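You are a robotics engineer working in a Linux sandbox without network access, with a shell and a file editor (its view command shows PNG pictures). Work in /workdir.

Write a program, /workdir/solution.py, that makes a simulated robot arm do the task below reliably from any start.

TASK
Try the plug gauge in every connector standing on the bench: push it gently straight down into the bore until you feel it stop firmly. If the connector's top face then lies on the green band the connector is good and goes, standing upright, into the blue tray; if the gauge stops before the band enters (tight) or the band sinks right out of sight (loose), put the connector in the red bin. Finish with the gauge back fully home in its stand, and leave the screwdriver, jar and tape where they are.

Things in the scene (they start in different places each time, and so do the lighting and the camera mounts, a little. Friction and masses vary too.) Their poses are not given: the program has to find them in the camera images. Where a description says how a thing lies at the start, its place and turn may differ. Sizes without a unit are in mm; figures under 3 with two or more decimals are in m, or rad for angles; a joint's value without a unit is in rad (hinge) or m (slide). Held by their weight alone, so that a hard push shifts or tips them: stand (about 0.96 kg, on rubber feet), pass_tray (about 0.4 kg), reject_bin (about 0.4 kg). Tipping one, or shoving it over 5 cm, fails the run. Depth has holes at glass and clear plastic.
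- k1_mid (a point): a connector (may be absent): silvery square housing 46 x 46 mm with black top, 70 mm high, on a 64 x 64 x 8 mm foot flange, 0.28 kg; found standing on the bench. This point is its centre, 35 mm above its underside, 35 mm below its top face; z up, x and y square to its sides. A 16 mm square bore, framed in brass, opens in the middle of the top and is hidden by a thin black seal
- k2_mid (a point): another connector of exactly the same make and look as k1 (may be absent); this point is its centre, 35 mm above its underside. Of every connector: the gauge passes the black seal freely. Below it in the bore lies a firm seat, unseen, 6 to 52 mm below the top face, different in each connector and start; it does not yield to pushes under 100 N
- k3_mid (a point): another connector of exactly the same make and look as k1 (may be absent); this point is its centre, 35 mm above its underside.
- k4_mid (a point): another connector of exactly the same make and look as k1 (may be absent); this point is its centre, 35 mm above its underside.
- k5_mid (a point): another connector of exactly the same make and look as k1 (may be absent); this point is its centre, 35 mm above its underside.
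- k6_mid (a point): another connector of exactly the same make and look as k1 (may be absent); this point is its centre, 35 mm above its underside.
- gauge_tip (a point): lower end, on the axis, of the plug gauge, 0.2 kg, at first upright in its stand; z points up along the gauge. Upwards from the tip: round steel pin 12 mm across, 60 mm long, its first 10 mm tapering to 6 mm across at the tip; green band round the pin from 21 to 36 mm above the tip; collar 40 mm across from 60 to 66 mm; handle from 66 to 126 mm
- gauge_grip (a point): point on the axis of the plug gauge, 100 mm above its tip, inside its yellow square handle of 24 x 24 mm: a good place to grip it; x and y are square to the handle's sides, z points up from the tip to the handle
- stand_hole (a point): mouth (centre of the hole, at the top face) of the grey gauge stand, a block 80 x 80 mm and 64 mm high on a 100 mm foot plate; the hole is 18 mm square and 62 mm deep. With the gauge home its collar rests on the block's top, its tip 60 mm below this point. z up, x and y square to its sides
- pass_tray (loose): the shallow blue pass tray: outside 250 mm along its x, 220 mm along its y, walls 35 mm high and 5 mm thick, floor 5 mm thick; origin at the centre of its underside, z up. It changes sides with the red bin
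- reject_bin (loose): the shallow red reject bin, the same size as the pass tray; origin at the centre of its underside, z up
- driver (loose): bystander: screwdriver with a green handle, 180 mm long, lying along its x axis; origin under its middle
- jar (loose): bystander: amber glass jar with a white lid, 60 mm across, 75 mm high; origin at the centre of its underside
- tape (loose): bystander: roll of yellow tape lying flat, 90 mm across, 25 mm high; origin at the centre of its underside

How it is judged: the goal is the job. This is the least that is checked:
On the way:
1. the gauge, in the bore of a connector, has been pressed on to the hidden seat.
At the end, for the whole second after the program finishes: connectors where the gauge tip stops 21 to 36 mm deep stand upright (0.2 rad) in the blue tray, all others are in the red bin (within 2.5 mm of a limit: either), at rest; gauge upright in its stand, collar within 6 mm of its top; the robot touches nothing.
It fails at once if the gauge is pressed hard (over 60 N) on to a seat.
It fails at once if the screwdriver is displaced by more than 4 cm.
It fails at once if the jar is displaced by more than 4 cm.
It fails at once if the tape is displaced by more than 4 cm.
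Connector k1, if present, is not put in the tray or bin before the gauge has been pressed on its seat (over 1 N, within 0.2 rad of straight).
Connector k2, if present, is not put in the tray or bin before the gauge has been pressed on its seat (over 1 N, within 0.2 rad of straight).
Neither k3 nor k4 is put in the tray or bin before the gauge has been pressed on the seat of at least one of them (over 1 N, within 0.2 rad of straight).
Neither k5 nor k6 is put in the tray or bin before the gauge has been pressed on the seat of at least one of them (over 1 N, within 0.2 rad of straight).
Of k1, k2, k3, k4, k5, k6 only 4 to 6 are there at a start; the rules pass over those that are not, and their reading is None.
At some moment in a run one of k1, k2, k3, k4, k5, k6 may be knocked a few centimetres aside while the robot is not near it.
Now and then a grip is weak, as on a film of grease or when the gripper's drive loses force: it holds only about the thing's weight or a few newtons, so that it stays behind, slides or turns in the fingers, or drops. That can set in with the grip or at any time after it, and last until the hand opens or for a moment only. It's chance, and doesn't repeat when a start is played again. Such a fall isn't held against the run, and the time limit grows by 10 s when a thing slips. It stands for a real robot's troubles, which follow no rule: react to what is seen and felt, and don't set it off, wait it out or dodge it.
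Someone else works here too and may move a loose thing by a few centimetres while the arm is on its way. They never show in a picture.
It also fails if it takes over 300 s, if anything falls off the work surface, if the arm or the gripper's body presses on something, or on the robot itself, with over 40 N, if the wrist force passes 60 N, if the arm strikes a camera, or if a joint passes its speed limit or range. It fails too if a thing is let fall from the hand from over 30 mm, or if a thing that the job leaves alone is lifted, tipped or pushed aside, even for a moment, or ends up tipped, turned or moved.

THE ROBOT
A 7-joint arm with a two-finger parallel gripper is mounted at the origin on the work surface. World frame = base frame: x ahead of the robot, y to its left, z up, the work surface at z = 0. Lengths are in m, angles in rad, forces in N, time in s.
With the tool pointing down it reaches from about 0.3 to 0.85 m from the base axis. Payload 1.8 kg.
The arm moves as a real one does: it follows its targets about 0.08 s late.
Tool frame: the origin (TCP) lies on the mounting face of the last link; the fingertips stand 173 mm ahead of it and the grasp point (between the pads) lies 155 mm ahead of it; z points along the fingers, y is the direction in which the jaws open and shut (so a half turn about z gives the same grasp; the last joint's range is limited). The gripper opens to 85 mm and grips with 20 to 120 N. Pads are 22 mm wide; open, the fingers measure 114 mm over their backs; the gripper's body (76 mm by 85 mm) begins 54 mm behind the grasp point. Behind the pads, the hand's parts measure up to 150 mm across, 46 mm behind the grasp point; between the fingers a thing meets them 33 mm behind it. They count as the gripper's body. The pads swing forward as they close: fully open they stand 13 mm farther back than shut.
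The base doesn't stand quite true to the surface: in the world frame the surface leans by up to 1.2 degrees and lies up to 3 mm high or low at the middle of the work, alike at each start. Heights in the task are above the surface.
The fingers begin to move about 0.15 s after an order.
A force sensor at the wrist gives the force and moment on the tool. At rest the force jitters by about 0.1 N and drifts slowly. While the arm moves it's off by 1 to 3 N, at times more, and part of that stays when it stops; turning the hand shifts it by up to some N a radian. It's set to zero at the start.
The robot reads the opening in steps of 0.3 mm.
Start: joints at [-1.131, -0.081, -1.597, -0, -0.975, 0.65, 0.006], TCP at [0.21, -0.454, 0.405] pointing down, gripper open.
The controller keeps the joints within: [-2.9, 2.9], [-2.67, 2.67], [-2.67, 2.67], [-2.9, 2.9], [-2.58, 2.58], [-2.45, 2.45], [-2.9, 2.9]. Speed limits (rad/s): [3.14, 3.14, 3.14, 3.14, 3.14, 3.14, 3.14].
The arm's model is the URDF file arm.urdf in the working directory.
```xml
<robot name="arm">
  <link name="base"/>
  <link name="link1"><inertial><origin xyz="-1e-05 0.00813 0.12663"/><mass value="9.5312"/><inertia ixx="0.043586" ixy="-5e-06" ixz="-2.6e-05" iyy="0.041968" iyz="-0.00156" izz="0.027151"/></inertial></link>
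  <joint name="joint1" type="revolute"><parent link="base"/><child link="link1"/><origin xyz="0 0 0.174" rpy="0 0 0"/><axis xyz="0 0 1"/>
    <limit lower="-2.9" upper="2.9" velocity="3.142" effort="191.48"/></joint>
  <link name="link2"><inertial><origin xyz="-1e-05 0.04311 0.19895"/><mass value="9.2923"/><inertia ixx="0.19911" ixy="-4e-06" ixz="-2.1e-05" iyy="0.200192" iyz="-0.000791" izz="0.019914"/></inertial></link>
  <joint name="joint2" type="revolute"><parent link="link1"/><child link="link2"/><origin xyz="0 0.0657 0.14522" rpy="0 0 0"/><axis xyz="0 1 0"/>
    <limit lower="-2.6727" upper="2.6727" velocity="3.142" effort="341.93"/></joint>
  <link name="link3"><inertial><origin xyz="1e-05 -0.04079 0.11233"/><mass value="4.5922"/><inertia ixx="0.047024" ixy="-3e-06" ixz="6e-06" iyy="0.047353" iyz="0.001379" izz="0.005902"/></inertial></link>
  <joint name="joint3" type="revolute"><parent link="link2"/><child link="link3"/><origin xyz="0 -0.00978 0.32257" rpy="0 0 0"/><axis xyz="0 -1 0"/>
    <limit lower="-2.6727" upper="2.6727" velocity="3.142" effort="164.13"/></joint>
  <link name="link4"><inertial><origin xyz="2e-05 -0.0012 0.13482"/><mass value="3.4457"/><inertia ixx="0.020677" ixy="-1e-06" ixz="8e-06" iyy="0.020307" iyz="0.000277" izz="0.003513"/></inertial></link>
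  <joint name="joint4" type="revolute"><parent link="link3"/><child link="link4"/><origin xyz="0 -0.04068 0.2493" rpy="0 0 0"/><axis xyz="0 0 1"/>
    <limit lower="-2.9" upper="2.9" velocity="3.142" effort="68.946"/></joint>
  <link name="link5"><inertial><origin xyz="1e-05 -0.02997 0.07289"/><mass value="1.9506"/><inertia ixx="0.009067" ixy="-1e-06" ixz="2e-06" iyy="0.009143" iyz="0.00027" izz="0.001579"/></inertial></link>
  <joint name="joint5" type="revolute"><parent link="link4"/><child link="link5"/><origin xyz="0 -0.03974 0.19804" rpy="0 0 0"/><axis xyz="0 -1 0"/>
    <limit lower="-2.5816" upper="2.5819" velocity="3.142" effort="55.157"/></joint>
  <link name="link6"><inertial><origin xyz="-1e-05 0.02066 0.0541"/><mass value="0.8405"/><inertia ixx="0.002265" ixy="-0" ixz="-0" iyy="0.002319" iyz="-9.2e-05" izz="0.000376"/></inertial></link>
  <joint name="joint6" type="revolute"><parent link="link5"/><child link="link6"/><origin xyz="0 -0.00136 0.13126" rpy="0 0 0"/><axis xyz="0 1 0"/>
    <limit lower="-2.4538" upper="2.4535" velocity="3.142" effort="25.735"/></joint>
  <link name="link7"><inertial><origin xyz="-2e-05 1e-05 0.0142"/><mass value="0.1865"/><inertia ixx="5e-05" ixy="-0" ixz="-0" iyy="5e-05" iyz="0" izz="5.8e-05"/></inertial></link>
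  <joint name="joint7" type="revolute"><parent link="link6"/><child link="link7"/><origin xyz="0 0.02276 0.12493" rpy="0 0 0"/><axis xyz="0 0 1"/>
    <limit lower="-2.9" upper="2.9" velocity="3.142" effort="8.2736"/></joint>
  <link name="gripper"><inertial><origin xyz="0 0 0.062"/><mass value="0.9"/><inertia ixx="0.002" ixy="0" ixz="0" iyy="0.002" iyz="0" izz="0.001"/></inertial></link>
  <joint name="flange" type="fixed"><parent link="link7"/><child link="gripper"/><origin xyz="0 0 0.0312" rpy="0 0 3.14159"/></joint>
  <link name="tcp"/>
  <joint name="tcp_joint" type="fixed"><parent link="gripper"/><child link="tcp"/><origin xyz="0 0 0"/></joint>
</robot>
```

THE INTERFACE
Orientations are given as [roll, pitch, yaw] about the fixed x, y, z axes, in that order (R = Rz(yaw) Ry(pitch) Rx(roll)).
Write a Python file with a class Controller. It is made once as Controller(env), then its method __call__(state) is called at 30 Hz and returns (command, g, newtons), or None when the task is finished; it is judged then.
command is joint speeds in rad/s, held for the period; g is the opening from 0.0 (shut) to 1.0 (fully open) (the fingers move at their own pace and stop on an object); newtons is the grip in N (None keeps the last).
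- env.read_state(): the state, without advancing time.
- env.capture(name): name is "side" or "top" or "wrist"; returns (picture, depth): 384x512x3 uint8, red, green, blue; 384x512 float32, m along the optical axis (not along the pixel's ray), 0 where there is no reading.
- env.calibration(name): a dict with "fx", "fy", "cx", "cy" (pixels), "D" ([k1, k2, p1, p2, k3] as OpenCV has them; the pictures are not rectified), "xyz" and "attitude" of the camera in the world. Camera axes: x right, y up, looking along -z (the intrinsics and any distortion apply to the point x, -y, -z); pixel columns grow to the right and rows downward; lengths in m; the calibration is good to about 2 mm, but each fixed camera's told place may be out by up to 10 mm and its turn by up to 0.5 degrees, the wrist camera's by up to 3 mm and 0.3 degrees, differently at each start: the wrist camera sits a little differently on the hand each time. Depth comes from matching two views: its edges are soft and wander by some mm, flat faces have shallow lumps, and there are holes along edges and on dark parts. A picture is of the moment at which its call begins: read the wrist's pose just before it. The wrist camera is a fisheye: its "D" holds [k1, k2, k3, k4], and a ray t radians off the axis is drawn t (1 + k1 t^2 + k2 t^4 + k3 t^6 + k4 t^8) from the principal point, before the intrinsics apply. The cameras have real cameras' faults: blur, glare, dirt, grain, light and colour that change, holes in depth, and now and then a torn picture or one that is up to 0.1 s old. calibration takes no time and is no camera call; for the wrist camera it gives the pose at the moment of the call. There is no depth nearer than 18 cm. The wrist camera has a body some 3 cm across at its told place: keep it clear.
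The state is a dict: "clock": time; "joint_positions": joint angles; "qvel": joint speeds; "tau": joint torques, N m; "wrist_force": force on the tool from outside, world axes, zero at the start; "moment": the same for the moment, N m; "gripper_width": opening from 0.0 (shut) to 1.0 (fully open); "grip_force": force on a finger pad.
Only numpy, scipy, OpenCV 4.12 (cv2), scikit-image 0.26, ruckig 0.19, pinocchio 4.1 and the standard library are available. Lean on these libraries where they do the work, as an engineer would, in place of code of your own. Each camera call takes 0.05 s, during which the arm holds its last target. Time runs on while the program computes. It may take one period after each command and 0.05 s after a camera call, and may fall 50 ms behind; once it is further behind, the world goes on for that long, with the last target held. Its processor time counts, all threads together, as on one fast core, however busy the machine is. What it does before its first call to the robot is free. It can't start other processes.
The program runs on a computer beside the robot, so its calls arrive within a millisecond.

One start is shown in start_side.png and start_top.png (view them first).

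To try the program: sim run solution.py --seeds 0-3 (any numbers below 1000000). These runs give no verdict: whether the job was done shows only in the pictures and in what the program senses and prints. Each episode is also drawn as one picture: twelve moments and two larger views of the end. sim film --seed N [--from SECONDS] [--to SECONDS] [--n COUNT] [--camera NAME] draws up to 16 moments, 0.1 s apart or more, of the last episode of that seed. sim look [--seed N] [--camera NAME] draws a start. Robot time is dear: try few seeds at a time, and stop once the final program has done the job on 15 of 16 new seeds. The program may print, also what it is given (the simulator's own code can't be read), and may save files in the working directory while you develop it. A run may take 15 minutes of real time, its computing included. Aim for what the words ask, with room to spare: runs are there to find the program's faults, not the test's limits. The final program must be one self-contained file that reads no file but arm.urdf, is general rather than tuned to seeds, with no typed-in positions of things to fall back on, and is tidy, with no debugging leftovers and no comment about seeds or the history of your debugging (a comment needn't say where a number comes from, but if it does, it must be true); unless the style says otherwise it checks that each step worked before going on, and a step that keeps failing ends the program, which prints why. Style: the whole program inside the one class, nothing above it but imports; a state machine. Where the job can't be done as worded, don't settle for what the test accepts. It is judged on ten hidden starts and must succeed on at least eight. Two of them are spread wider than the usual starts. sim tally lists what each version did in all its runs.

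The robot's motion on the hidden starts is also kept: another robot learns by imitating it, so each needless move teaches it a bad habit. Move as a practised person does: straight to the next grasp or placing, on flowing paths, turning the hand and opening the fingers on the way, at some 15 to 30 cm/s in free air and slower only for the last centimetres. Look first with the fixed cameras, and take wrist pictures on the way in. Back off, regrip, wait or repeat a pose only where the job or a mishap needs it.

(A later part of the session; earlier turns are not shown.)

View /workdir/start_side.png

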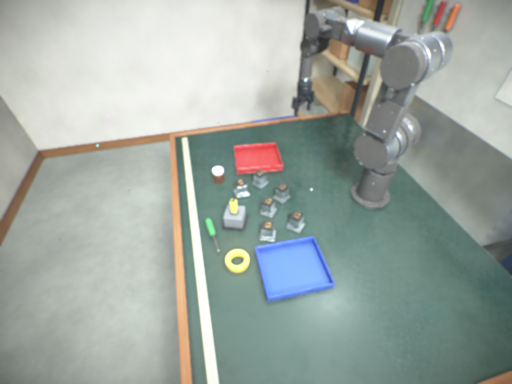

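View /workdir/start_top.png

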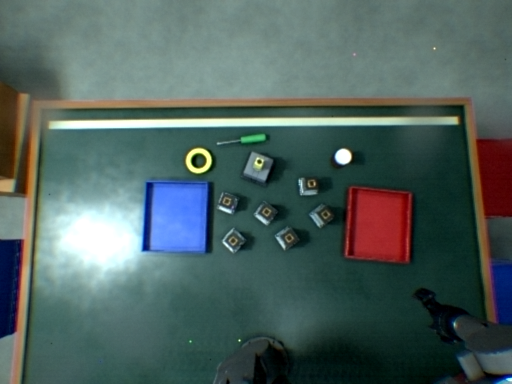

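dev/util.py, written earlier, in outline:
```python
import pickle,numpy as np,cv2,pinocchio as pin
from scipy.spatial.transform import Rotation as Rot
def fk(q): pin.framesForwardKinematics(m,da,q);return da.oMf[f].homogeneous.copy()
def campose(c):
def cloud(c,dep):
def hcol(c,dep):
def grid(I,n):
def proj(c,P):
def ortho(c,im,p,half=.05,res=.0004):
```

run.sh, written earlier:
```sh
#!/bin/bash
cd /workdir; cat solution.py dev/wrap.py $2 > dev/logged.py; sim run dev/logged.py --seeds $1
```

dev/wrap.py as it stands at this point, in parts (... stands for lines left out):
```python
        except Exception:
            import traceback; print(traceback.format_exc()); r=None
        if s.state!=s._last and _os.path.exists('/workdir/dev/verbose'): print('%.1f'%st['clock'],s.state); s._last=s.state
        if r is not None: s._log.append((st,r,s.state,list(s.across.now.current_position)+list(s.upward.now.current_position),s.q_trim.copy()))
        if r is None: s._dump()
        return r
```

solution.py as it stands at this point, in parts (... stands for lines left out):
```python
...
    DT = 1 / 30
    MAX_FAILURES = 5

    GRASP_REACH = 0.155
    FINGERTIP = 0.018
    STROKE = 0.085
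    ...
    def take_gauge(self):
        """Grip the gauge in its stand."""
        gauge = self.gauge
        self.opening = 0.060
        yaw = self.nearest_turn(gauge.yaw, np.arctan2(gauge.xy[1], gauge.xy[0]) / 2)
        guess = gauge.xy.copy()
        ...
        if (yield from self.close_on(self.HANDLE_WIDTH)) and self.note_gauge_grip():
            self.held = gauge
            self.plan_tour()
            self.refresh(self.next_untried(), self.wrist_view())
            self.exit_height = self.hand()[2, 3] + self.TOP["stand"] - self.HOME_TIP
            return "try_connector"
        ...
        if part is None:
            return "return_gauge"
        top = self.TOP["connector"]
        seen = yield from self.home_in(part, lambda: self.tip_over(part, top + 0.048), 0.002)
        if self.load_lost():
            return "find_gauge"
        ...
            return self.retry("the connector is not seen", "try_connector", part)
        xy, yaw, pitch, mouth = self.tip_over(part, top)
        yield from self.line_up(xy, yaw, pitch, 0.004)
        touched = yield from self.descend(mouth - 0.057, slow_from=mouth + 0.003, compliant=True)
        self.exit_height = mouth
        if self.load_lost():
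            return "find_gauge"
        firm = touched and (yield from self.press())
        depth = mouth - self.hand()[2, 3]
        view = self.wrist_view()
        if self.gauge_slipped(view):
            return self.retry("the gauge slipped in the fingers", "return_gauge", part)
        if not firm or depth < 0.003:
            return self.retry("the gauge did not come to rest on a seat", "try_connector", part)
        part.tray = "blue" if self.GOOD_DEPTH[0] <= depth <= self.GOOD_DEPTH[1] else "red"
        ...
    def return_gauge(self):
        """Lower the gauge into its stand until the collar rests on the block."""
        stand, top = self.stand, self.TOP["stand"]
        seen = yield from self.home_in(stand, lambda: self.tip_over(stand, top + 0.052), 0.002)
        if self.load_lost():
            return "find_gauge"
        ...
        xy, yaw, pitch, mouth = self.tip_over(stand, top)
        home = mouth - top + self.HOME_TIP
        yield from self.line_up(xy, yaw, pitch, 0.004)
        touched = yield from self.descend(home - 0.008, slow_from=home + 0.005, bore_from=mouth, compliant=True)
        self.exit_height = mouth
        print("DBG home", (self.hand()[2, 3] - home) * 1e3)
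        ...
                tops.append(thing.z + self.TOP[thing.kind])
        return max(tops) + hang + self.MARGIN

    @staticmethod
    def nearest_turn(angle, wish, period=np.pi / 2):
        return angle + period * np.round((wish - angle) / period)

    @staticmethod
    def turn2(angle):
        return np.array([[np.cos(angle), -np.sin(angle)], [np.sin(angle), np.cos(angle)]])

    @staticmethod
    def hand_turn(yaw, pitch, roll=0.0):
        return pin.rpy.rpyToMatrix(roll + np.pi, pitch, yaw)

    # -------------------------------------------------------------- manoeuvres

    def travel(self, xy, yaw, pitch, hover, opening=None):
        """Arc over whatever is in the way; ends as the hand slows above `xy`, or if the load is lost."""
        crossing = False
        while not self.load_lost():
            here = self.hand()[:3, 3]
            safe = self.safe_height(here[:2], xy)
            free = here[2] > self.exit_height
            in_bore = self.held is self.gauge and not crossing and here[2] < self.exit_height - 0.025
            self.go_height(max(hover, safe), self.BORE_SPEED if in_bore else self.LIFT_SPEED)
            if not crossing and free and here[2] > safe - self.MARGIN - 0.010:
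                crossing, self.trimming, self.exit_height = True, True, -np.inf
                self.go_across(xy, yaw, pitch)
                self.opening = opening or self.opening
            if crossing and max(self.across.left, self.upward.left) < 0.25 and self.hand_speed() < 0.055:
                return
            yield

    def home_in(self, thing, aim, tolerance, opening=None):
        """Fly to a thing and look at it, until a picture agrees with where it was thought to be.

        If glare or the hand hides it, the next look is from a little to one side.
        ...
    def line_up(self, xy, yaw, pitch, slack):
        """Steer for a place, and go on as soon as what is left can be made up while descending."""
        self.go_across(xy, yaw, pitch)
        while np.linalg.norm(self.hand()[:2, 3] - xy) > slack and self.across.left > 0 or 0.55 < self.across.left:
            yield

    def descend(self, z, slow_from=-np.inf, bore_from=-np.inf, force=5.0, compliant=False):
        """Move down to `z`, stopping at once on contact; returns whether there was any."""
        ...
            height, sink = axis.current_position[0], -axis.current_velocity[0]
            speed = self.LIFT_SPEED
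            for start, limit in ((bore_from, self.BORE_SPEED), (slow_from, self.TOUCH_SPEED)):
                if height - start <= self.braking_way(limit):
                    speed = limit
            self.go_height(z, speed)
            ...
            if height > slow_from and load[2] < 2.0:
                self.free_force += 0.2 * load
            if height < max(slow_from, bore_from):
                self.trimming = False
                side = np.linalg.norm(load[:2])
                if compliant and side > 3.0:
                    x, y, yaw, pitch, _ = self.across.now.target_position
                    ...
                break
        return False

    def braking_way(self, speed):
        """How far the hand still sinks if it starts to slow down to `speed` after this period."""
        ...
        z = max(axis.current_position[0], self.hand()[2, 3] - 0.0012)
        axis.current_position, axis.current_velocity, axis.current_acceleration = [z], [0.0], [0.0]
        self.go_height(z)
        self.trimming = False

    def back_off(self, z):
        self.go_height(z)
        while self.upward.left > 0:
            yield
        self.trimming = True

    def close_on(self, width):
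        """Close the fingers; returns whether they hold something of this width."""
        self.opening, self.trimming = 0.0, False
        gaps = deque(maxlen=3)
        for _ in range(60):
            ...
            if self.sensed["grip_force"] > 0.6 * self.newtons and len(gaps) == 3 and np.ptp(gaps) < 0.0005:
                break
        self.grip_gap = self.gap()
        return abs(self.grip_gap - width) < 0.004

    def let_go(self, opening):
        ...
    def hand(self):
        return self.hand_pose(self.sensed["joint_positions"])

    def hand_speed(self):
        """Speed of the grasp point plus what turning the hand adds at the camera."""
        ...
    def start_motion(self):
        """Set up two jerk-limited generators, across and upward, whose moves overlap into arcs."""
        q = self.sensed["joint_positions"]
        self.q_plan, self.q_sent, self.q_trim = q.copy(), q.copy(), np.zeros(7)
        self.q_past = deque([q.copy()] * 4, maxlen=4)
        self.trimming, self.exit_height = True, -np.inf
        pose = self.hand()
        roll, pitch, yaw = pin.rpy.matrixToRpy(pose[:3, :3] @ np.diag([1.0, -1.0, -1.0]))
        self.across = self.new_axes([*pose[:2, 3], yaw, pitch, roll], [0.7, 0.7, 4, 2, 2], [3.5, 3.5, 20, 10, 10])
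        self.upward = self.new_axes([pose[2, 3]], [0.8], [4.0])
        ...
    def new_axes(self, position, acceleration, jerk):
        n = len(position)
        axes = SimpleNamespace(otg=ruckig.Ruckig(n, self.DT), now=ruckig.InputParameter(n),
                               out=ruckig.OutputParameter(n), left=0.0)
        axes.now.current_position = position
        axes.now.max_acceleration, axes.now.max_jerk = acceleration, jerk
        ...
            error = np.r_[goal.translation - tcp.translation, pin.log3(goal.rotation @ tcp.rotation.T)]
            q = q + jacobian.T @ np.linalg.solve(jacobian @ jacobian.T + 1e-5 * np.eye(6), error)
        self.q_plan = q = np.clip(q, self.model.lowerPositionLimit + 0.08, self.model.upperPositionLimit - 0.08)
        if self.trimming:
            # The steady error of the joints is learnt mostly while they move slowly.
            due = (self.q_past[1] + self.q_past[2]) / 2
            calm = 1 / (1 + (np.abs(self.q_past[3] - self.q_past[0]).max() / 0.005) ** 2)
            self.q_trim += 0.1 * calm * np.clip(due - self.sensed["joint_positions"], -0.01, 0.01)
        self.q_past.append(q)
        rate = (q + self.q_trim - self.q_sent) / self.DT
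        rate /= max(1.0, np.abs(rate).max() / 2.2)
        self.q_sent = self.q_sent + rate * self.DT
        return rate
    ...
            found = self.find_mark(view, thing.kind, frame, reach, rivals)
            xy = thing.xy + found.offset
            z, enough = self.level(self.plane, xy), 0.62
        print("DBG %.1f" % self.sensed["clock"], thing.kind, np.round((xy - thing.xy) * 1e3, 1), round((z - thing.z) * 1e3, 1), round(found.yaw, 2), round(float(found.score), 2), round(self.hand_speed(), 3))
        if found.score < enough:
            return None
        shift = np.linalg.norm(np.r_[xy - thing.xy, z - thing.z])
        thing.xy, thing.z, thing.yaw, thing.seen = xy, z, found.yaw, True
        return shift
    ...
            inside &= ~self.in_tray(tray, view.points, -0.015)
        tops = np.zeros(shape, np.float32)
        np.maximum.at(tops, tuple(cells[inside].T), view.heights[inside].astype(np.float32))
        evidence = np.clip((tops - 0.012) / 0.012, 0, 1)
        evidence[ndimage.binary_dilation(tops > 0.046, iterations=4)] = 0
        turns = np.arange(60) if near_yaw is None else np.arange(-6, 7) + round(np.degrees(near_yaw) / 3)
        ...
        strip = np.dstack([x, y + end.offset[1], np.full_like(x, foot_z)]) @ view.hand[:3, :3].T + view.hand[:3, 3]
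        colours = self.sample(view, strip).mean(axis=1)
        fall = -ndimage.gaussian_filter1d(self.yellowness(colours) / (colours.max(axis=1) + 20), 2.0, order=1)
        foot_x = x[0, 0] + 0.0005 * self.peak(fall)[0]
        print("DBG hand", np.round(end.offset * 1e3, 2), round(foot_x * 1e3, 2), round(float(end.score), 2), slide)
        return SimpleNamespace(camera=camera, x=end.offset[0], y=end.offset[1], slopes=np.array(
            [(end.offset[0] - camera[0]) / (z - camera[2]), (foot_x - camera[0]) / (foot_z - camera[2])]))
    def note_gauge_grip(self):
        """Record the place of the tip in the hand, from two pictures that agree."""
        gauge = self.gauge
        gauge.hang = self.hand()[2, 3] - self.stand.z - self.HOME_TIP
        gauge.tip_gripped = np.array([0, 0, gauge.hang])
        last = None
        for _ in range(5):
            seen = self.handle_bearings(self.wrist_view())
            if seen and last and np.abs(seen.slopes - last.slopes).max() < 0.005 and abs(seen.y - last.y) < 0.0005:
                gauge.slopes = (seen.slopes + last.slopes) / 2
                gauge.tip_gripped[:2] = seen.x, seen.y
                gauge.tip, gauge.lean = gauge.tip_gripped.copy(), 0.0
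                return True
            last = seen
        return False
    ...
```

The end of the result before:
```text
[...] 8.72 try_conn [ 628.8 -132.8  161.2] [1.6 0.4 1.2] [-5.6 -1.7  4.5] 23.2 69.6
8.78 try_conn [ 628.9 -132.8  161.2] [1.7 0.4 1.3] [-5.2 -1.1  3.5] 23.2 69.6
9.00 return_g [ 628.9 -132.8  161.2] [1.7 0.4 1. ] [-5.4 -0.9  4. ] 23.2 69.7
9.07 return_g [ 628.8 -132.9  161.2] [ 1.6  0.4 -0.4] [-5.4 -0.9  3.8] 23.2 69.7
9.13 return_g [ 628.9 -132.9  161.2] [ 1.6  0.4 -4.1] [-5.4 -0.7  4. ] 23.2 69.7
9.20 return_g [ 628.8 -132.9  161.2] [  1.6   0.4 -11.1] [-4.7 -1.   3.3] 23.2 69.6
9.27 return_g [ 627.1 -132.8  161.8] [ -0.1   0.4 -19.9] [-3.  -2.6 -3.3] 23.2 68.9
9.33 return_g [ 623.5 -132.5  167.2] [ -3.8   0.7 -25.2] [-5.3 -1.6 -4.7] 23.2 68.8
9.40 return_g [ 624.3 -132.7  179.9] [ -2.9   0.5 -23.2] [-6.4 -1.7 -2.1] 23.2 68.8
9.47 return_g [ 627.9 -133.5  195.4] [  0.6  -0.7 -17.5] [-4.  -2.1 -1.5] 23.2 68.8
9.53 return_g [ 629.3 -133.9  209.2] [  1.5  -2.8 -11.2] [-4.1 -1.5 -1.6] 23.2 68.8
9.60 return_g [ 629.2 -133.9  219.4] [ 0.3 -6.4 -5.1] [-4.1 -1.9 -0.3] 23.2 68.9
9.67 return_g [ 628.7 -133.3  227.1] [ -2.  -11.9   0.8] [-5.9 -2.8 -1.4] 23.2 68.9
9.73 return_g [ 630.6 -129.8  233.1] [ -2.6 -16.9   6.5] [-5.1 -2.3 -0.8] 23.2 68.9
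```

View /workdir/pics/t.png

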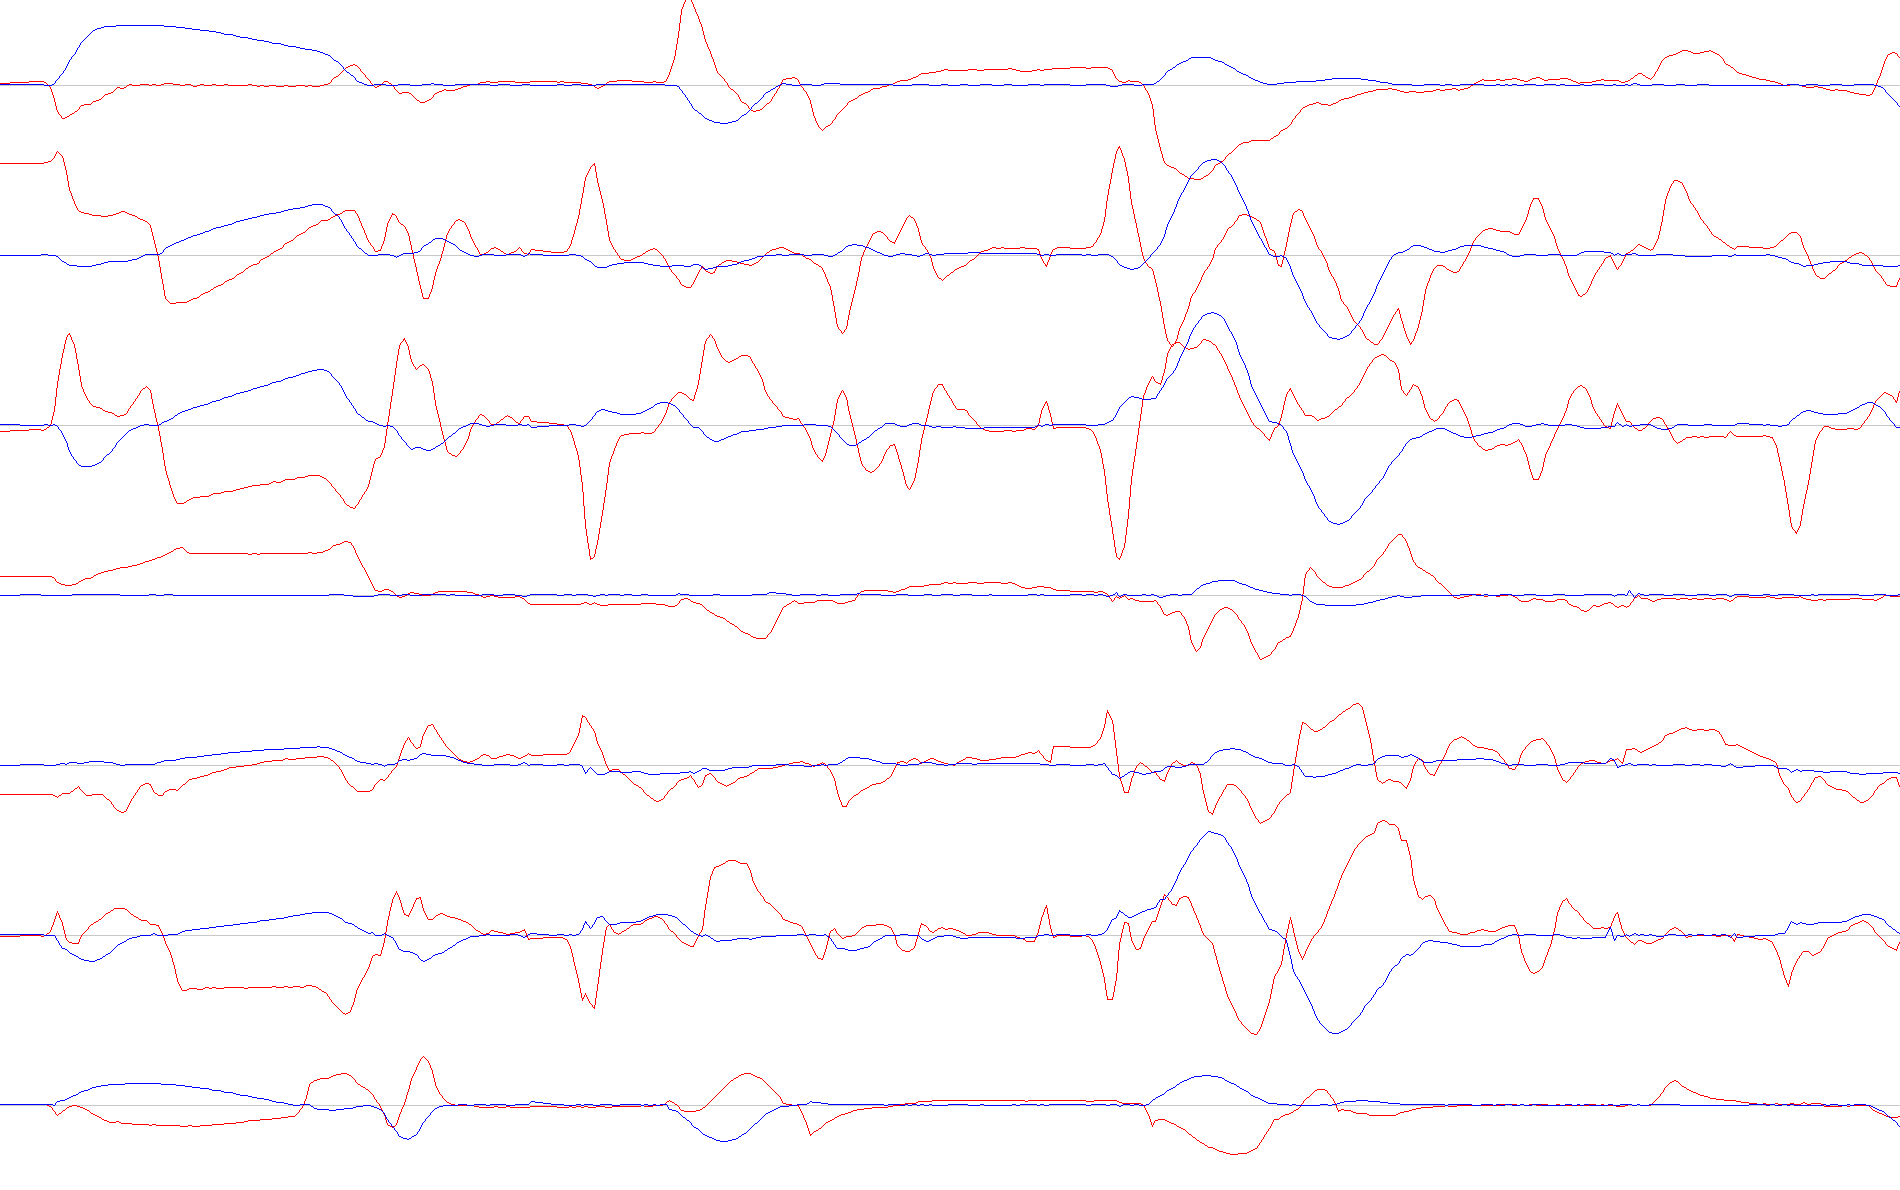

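```bash
cd /workdir; cat > dev/ed.py <<'E'
import re
class Ed:
    def __init__(s): s.t=open('/workdir/solution.py').read()
    def rep(s,a,b,n=1):
        assert s.t.count(a)>=1 and (n==0 or s.t.count(a)==n),(a,s.t.count(a)); s.t=s.t.replace(a,b)
    def fn(s,name,new):
        m=re.search(r'(    @staticmethod\n)?    def %s\(.*?(?=\n    def |\n    @static|\n    # ---|\Z)'%name,s.t,re.S); assert m,name
        s.t=s.t[:m.start()]+(new.strip('\n')+'\n' if new.strip() else '')+s.t[m.end()+(0 if new.strip() else 1):]
    def after(s,name,new):
        m=re.search(r'    def %s\(.*?(?=\n    def |\n    @static|\n    # ---|\Z)'%name,s.t,re.S); assert m,name
        s.t=s.t[:m.end()]+'\n'+new.strip('\n')+'\n'+s.t[m.end():]
    def save(s): open('/workdir/solution.py','w').write(s.t)
E
cat > dev/e1.py <<'E'
from ed import *
e=Ed()
e.fn('braking_way','')
e.fn('descend','''
    def descend(self, z, slow_from=None, bore_from=None, force=5.0):
        """Move down to `z`, stopping at once on contact; returns whether there was any.

        Below `bore_from` the hand is slower and gives way sideways; below `slow_from` it feels its way.
        """
        legs = [(end, speed) for end, speed in ((bore_from, self.BORE_SPEED), (slow_from, self.TOUCH_SPEED))
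                if end is not None and end != (slow_from if speed == self.BORE_SPEED else None)] + [(z, 0.0)]
        self.free_force = self.sensed["wrist_force"].copy()
        speed = self.LIFT_SPEED
        for end, end_speed in legs:
            feeling = speed == self.TOUCH_SPEED
            self.go_height(end, speed, -end_speed)
            while self.upward.left > (self.DT if end_speed else 0) and not self.load_lost():
                yield
                load = self.sensed["wrist_force"] - self.free_force
                if load[2] > (force if feeling else 9.0):
                    self.halt()
                    return True
                if not feeling:
                    self.free_force += 0.1 * np.clip(load, -2, 2)
                side = np.linalg.norm(load[:2])
                if bore_from is not None and self.hand()[2, 3] < bore_from and side > 3.0:
                    x, y, yaw, pitch, _ = self.across.now.target_position
                    self.go_across(np.array([x, y]) + 0.0002 * load[:2] / side, yaw, pitch)
            speed = end_speed * 1.0
        return False
''')
e.rep('''        legs = [(end, speed) for end, speed in ((bore_from, self.BORE_SPEED), (slow_from, self.TOUCH_SPEED))
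                if end is not None and end != (slow_from if speed == self.BORE_SPEED else None)] + [(z, 0.0)]
''','''        legs = [(z, 0.0)]
        if slow_from is not None:
            legs.insert(0, (slow_from, self.TOUCH_SPEED))
        if bore_from is not None and bore_from > slow_from:
            legs.insert(0, (bore_from, self.BORE_SPEED))
''')
e.rep('speed = end_speed * 1.0','speed = end_speed')
e.rep('slow_from=mouth + 0.003, compliant=True','slow_from=mouth + 0.002, bore_from=mouth')
e.rep(', bore_from=mouth, compliant=True',', bore_from=mouth')
e.fn('go_height','''
    def go_height(self, z, speed=LIFT_SPEED, end_velocity=0.0):
        self.steer(self.upward, [z], [speed * 1.01])
        self.upward.now.target_velocity = [end_velocity]
''')
e.rep('''        if self.trimming:
            # The steady error of the joints is learnt mostly while they move slowly.
            due = (self.q_past[1] + self.q_past[2]) / 2
            calm = 1 / (1 + (np.abs(self.q_past[3] - self.q_past[0]).max() / 0.005) ** 2)
            self.q_trim += 0.1 * calm * np.clip(due - self.sensed["joint_positions"], -0.01, 0.01)
        self.q_past.append(q)
        rate = (q + self.q_trim - self.q_sent) / self.DT
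''','''        rate = (q - self.q_sent) / self.DT
''')
e.rep('''        self.q_plan, self.q_sent, self.q_trim = q.copy(), q.copy(), np.zeros(7)
        self.q_past = deque([q.copy()] * 4, maxlen=4)
        self.trimming, self.exit_height = True, -np.inf
        pose = self.hand()
''','''        # The joints start a little off their targets, and it is the targets that the speeds move.
        q = q + np.clip(self.START_JOINTS - q, -0.01, 0.01)
        self.q_plan, self.q_sent, self.exit_height = q, q, -np.inf
        pose = self.hand_pose(q)
''')
e.rep('''    GRASP_REACH =''','''    START_JOINTS = np.array([-1.131, -0.081, -1.597, 0.0, -0.975, 0.65, 0.006])
    GRASP_REACH =''')
e.rep('        self.trimming = False\n','');e.rep('        self.trimming = True\n','')
e.rep('self.opening, self.trimming = 0.0, False','self.opening = 0.0')
e.fn('travel','''
    def travel(self, xy, yaw, pitch, hover, opening=None):
        """Arc over whatever is in the way; ends as the hand slows above `xy`, or if the load is lost."""
        crossing = False
        far = np.linalg.norm(self.hand()[:2, 3] - xy) > 0.06
        while not self.load_lost():
            here = self.hand()[:3, 3]
            safe = self.safe_height(here[:2], xy)
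            arch = 0.015 if far and not (crossing and self.across.left < 0.35) else 0.0
            in_bore = self.held is self.gauge and not crossing and here[2] < self.exit_height - 0.025
            self.go_height(max(hover + arch, safe), self.BORE_SPEED if in_bore else self.LIFT_SPEED)
            if not crossing and here[2] > max(self.exit_height, safe - self.MARGIN - 0.010):
                crossing, self.exit_height = True, -np.inf
                self.go_across(xy, yaw, pitch)
                self.opening = opening or self.opening
            if crossing and self.across.left < 0.25 and abs(here[2] - max(hover, safe)) < 0.02 and self.is_slow():
                return
            yield
''')
e.fn('hand_speed','''
    def is_slow(self):
        """Whether the hand moves slowly enough for a sharp picture, during which it must pause."""
        q, rate = self.sensed["joint_positions"], self.sensed["qvel"]
        motion = (self.hand_pose(q + 0.01 * rate) - self.hand_pose(q)) / 0.01
        self.DBGv = np.round(motion[:3, 3], 3)
        return np.linalg.norm(motion[:2, 3]) + 0.08 * np.linalg.norm(motion[:3, 0]) < 0.06 and abs(motion[2, 3]) < 0.09
''')
e.rep('round(self.hand_speed(), 3))','self.DBGv)')
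e.rep('np.linalg.norm(np.r_[xy - thing.xy, z - thing.z])','np.linalg.norm(np.r_[xy - thing.xy, (z - thing.z) / 3])')
e.rep('''        while np.linalg.norm(self.hand()[:2, 3] - xy) > slack and self.across.left > 0 or 0.55 < self.across.left:
            yield
''','''        while np.linalg.norm(self.hand()[:2, 3] - xy) > slack and self.across.left > 0.2 or self.across.left > 0.75:
            yield
''')
e.fn('steer','''
    @staticmethod
    def steer(axes, target, speeds):
        axes.now.target_position, axes.now.max_velocity = target, speeds
        axes.otg.calculate(axes.now, axes.preview)
        axes.left = axes.preview.duration
''')
e.rep('out=ruckig.OutputParameter(n), left=0.0','out=ruckig.OutputParameter(n), preview=ruckig.Trajectory(n), left=0.0')
e.rep('''        self.steer(self.upward, [z], [speed * 1.01])
        self.upward.now.target_velocity = [end_velocity]
''','''        self.upward.now.target_velocity = [end_velocity]
        self.steer(self.upward, [z], [speed * 1.01])
''')
e.rep('''        foot_x = x[0, 0] + 0.0005 * self.peak(fall)[0]
''','''        first = np.argmax(fall > 0.45 * fall.max())
        fall[first + 8:] = 0
        foot_x = x[0, 0] + 0.0005 * self.peak(fall)[0]
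''')
e.rep('''        depth = mouth - self.hand()[2, 3]
        view = self.wrist_view()
''','''        view = self.wrist_view()
        depth = self.level(self.plane, part.xy) + top - (view.hand[2, 3] - self.gauge.hang)
        print("DBG depth alt", (mouth - self.hand()[2, 3]) * 1e3, np.round((view.hand[:2, 3] - xy) * 1e3, 1))
''')
e.rep('''        gauge.hang = self.hand()[2, 3] - self.stand.z - self.HOME_TIP
        gauge.tip_gripped = np.array([0, 0, gauge.hang])
        last = None
        for _ in range(5):
            seen = self.handle_bearings(self.wrist_view())
''','''        last = None
        for _ in range(5):
            view = self.wrist_view()
            gauge.hang = view.hand[2, 3] - self.level(self.plane, self.stand.xy) - self.HOME_TIP
            gauge.tip_gripped = np.array([0, 0, gauge.hang])
            seen = self.handle_bearings(view)
            print("DBG hang", gauge.hang, np.round((self.gauge.xy - view.hand[:2, 3]) @ view.hand[:2, :2] * 1e3, 1))
''')
e.rep('self.refresh(self.next_untried(), self.wrist_view())','self.refresh(self.next_untried(), self.last_view)')
e.rep('top + 0.048), 0.002','top + 0.040), 0.0025')
e.rep('top + 0.052), 0.002','top + 0.044), 0.0025')
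e.rep('''        return abs(self.grip_gap - width) < 0.004''','''        yield from self.wait(0.07)
        return abs(self.grip_gap - width) < 0.004''')
e.rep('(tops - 0.012) / 0.012','(tops - 0.008) / 0.010')
e.save()
E
python dev/e1.py; sed -i 's/s.q_trim.copy()/0/' dev/wrap.py; time dev/run.sh 0
```

```text
seed 0: ran (84.71 s, 0.29 s of it while the program computed)
  peaks (forces smoothed over 0.04 s; joint_speed as a share of its limit): {'wrist_N': 11.06, 'joint_speed': 0.36}; upsets: ['k2 knocked at 54.1 s']
  printed:
    DBG [([0.451, 0.002], 1975, 73, np.float64(89.0)), ([0.512, 0.115], 1850, 74, np.float64(111.0)), ([0.539, 0.241], 2225, 73, np.float64(104.0)), ([0.541, -0.215], 1975, 71, np.float64(90.0)), ([0.63, -0.128], 2075, 73, np.float64(79.0)), ([0.634, 0.185], 1950, 74, np.float64(109.0)), ([0.668, -0.011], 5400, 123, np.float64(168.0)), ([0.72, -0.248], 1975, 78, np.float64(255.0))]
    DBG [356, 378, 410, 351, 363, 389, 668]
    DBG tray namespace(xy=array([ 0.50916644, -0.40866034]), yaw=np.float64(3.094776744009911), score=np.float32(0.5944534))
    DBG tray namespace(xy=array([0.52074555, 0.42888616]), yaw=np.float64(3.057435724926583), score=np.float32(0.5289974))
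    0.0 take_gauge
    DBG 3.0 gauge [-6.5  1.7] 1.6 1.4 0.76 [ 0.037  0.019 -0.039]
    3.9 grip_gauge
    DBG hand [0.42 1.31] 11.44 0.67 0
    DBG hang 0.10026443552665527 [-0. -0.]
    DBG hand [0.45 1.31] 11.31 0.66 0
    DBG hang 0.10023945770017811 [-0.1  0. ]
    DBG 4.4 connector [ 1.4 -9.6] -1.2 0.14 0.9 [ 0.037  0.019 -0.039]
    4.4 try_connector
    DBG 6.3 connector [0.5 1.3] 1.4 0.15 0.91 [-0.024 -0.048 -0.054]
    DBG hand [0.35 1.51] 11.3 0.68 0
    DBG slip -0.17 -0.001
    DBG press [-0.8  0.2  6.1]
    DBG depth alt 12.860500780355776 [0.2 0. ]
    DBG hand [0.15 1.5 ] 11.22 0.62 0
    DBG slip -0.39 -0.0
    connector at [ 0.626 -0.135]: 12.8 mm deep, red
    DBG 7.9 connector [-0.9 -3.5] -1.1 1.19 0.47 [-0.024 -0.048 -0.054]
    DBG 9.3 connector [-0.5 -3.3] -0.2 1.27 0.9 [-0.039  0.009 -0.075]
    DBG 9.5 connector [0. 0.] 0.1 1.26 0.92 [ 0.011 -0.006  0.002]
    DBG hand [0.32 1.55] 11.23 0.65 0
    DBG slip -0.24 -0.002
    DBG press [-1.3  0.4  7.4]
    DBG depth alt 20.970301718777147 [0.2 0.1]
    DBG hand [0.17 1.47] 11.29 0.65 0
    DBG slip -0.32 0.002
    connector at [ 0.534 -0.217]: 20.9 mm deep, red
    DBG 11.5 connector [-0.5 -2. ] 0.8 1.09 0.54 [ 0.011 -0.006  0.002]
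    DBG 13.3 connector [ 1.  -1.1] -1.1 1.05 0.93 [-0.017  0.043 -0.06 ]
    DBG hand [0.35 1.5 ] 11.19 0.62 0
    DBG slip -0.21 -0.003
    DBG press [-1.3 -0.   9.6]
    DBG depth alt 24.738614085995508 [ 0.1 -0.1]
    DBG hand [0.44 1.45] 11.39 0.61 0
    DBG slip -0.03 -0.0
    connector at [0.446 0.003]: 24.7 mm deep, blue
    DBG 15.4 connector [ 0.4 -3.6] 0.0 0.45 0.87 [-0.017  0.043 -0.06 ]
    DBG 16.8 connector [-0.8  0.6] -1.1 0.45 0.91 [ 0.029  0.045 -0.036]
    DBG hand [0.34 1.45] 11.32 0.67 0
    DBG slip -0.14 -0.0
    DBG press [-1.3 -0.6  8.8]
    DBG depth alt 29.148369390304406 [0.  0.4]
    DBG hand [0.49 1.41] 11.18 0.64 0
    DBG slip -0.14 -0.005
    connector at [0.505 0.113]: 29.1 mm deep, blue
    DBG 19.1 connector [-0.2 -3. ] -0.0 1.31 0.45 [ 0.029  0.045 -0.036]
    DBG 20.7 connector [-2.2  1.3] -1.3 1.31 0.88 [ 0.015  0.036 -0.038]
    DBG 20.8 connector [-0. -0.] -0.1 1.3 0.88 [ 0.008 -0.005 -0.004]
    DBG hand [0.51 1.4 ] 11.18 0.62 0
    DBG slip -0.12 -0.005
    DBG press [-1.1 -0.4  8.8]
    DBG depth alt 39.889478539753135 [0.1 0.4]
    DBG hand [0.64 1.36] 11.22 0.67 0
    DBG slip 0.05 -0.006
    connector at [0.531 0.244]: 39.8 mm deep, red
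    DBG 23.6 connector [-3.9 -1.2] -1.5 0.81 0.92 [ 0.008 -0.005 -0.004]
    DBG 25.2 connector [0.1 1.2] 0.7 0.82 0.92 [ 0.023 -0.018 -0.061]
    DBG hand [0.35 1.4 ] 11.22 0.68 0
    DBG slip -0.24 -0.003
    DBG press [-1.1 -0.   6.4]
    DBG depth alt 30.780426960073964 [0.1 0.4]
    DBG hand [0.35 1.4 ] 11.16 0.65 0
    DBG slip -0.26 -0.004
    connector at [0.624 0.187]: 30.7 mm deep, blue
    27.5 return_gauge
    DBG 29.3 stand [-0.1  1.2] -0.1 1.34 0.98 [ 0.005 -0.046 -0.049]
    DBG hand [0.26 1.38] 11.26 0.69 0
    DBG slip -0.23 -0.001
    DBG home -0.17620873085619215
    31.1 pick_connector
    DBG 33.1 connector [-2.1 -0.4] -0.0 1.31 0.91 [-0.005  0.054 -0.01 ]
    34.4 place_connector
    DBG 36.2 tray [-4.3 -7.4] 0.5 3.09 0.13 [ 0.03   0.016 -0.062]
    DBG 36.3 tray [-4.1 -7.2] 0.4 3.08 0.13 [-0.023 -0.018 -0.047]
    DBG 37.1 tray [-4.3 -6.7] 0.3 3.1 0.15 [-0.037  0.001 -0.001]
    DBG 37.9 tray [-4.3 -6.4] 0.8 3.1 0.09 [ 0.035  0.045 -0.064]
    DBG 38.9 tray [-4.3 -5.3] -0.0 3.07 0.26 [-0.01  -0.047 -0.063]
    DBG place -1.7139341362928247
    40.9 pick_connector
    DBG 43.0 connector [-1.5 -2. ] -0.0 0.82 0.91 [ 0.031 -0.028 -0.031]
    44.3 place_connector
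    DBG 48.0 tray [-1.  -3.2] -4.2 3.1 0.29 [ 0.014 -0.038 -0.047]
    DBG place 5.011384935761747
    49.2 pick_connector
    DBG 51.1 connector [-4.   0.9] -0.0 1.28 0.91 [ 0.002  0.051 -0.047]
    52.5 place_connector
    DBG 55.8 tray [-1.6  0.5] 3.5 3.07 0.3 [ 0.     0.035 -0.053]
    DBG place -5.560081008995632
    57.2 pick_connector
    DBG 59.3 connector [-1.  -2.1] -0.1 0.45 0.94 [ 0.014 -0.04  -0.057]
    60.6 place_connector
    DBG 63.4 tray [-0.6 -3.6] -0.2 3.13 0.2 [ 0.007 -0.049 -0.038]
    DBG place 4.332747779691518
    64.8 pick_connector
    DBG 66.8 connector [-18.4  26.4] 0.1 0.08 0.32 [ 0.043  0.037 -0.042]
    DBG 66.8 connector [-62.7   8.5] -0.3 0.14 0.91 [-0.029  0.008 -0.055]
    DBG 67.7 connector [-0.   0.2] -0.1 0.15 0.92 [-0.048  0.007 -0.052]
    69.0 place_connector
    DBG 71.9 tray [ 2.  -1.1] -0.1 3.08 0.18 [ 0.017  0.047 -0.034]
    DBG place -4.8544752534282125
    73.3 pick_connector
    DBG 75.8 connector [-2.7  1.1] -0.1 1.06 0.87 [-0.025 -0.045 -0.059]
    77.1 place_connector
    DBG 79.5 tray [0.8 3.6] 1.4 3.09 0.13 [ 0.024 -0.015 -0.065]
    DBG 79.6 tray [1.5 3.4] 1.4 3.08 0.13 [-0.022  0.015 -0.042]
    DBG 80.4 tray [0.6 3.9] 1.0 3.09 0.18 [-0.049  0.01  -0.019]
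    DBG place 3.7820062125273473
    82.2 inspect
    83.2 None
    log /workdir/data/r_20463451.pkl
seed 0 drawn, picture: /workdir/pics/film_7_0.png
1 run

real	0m54.472s
user	0m0.024s
sys	0m0.004s
```

View /workdir/pics/film_7_0.png

```bash
cd /workdir; cat > dev/a5.py <<'E'
from util import *
import glob,os,sys
log,caps,B=pickle.load(open(max(glob.glob('data/r_*'),key=os.path.getmtime),'rb'))
I=[]
for c in caps:
    if c[5]=='place_connector': I+=[c[3][...,::-1],hcol(c[2],c[4])]
I=I[:2]+I[10:]
cv2.imwrite('pics/a.png',grid(I[:12],4))
E
python dev/a5.py
```

View /workdir/pics/a.png

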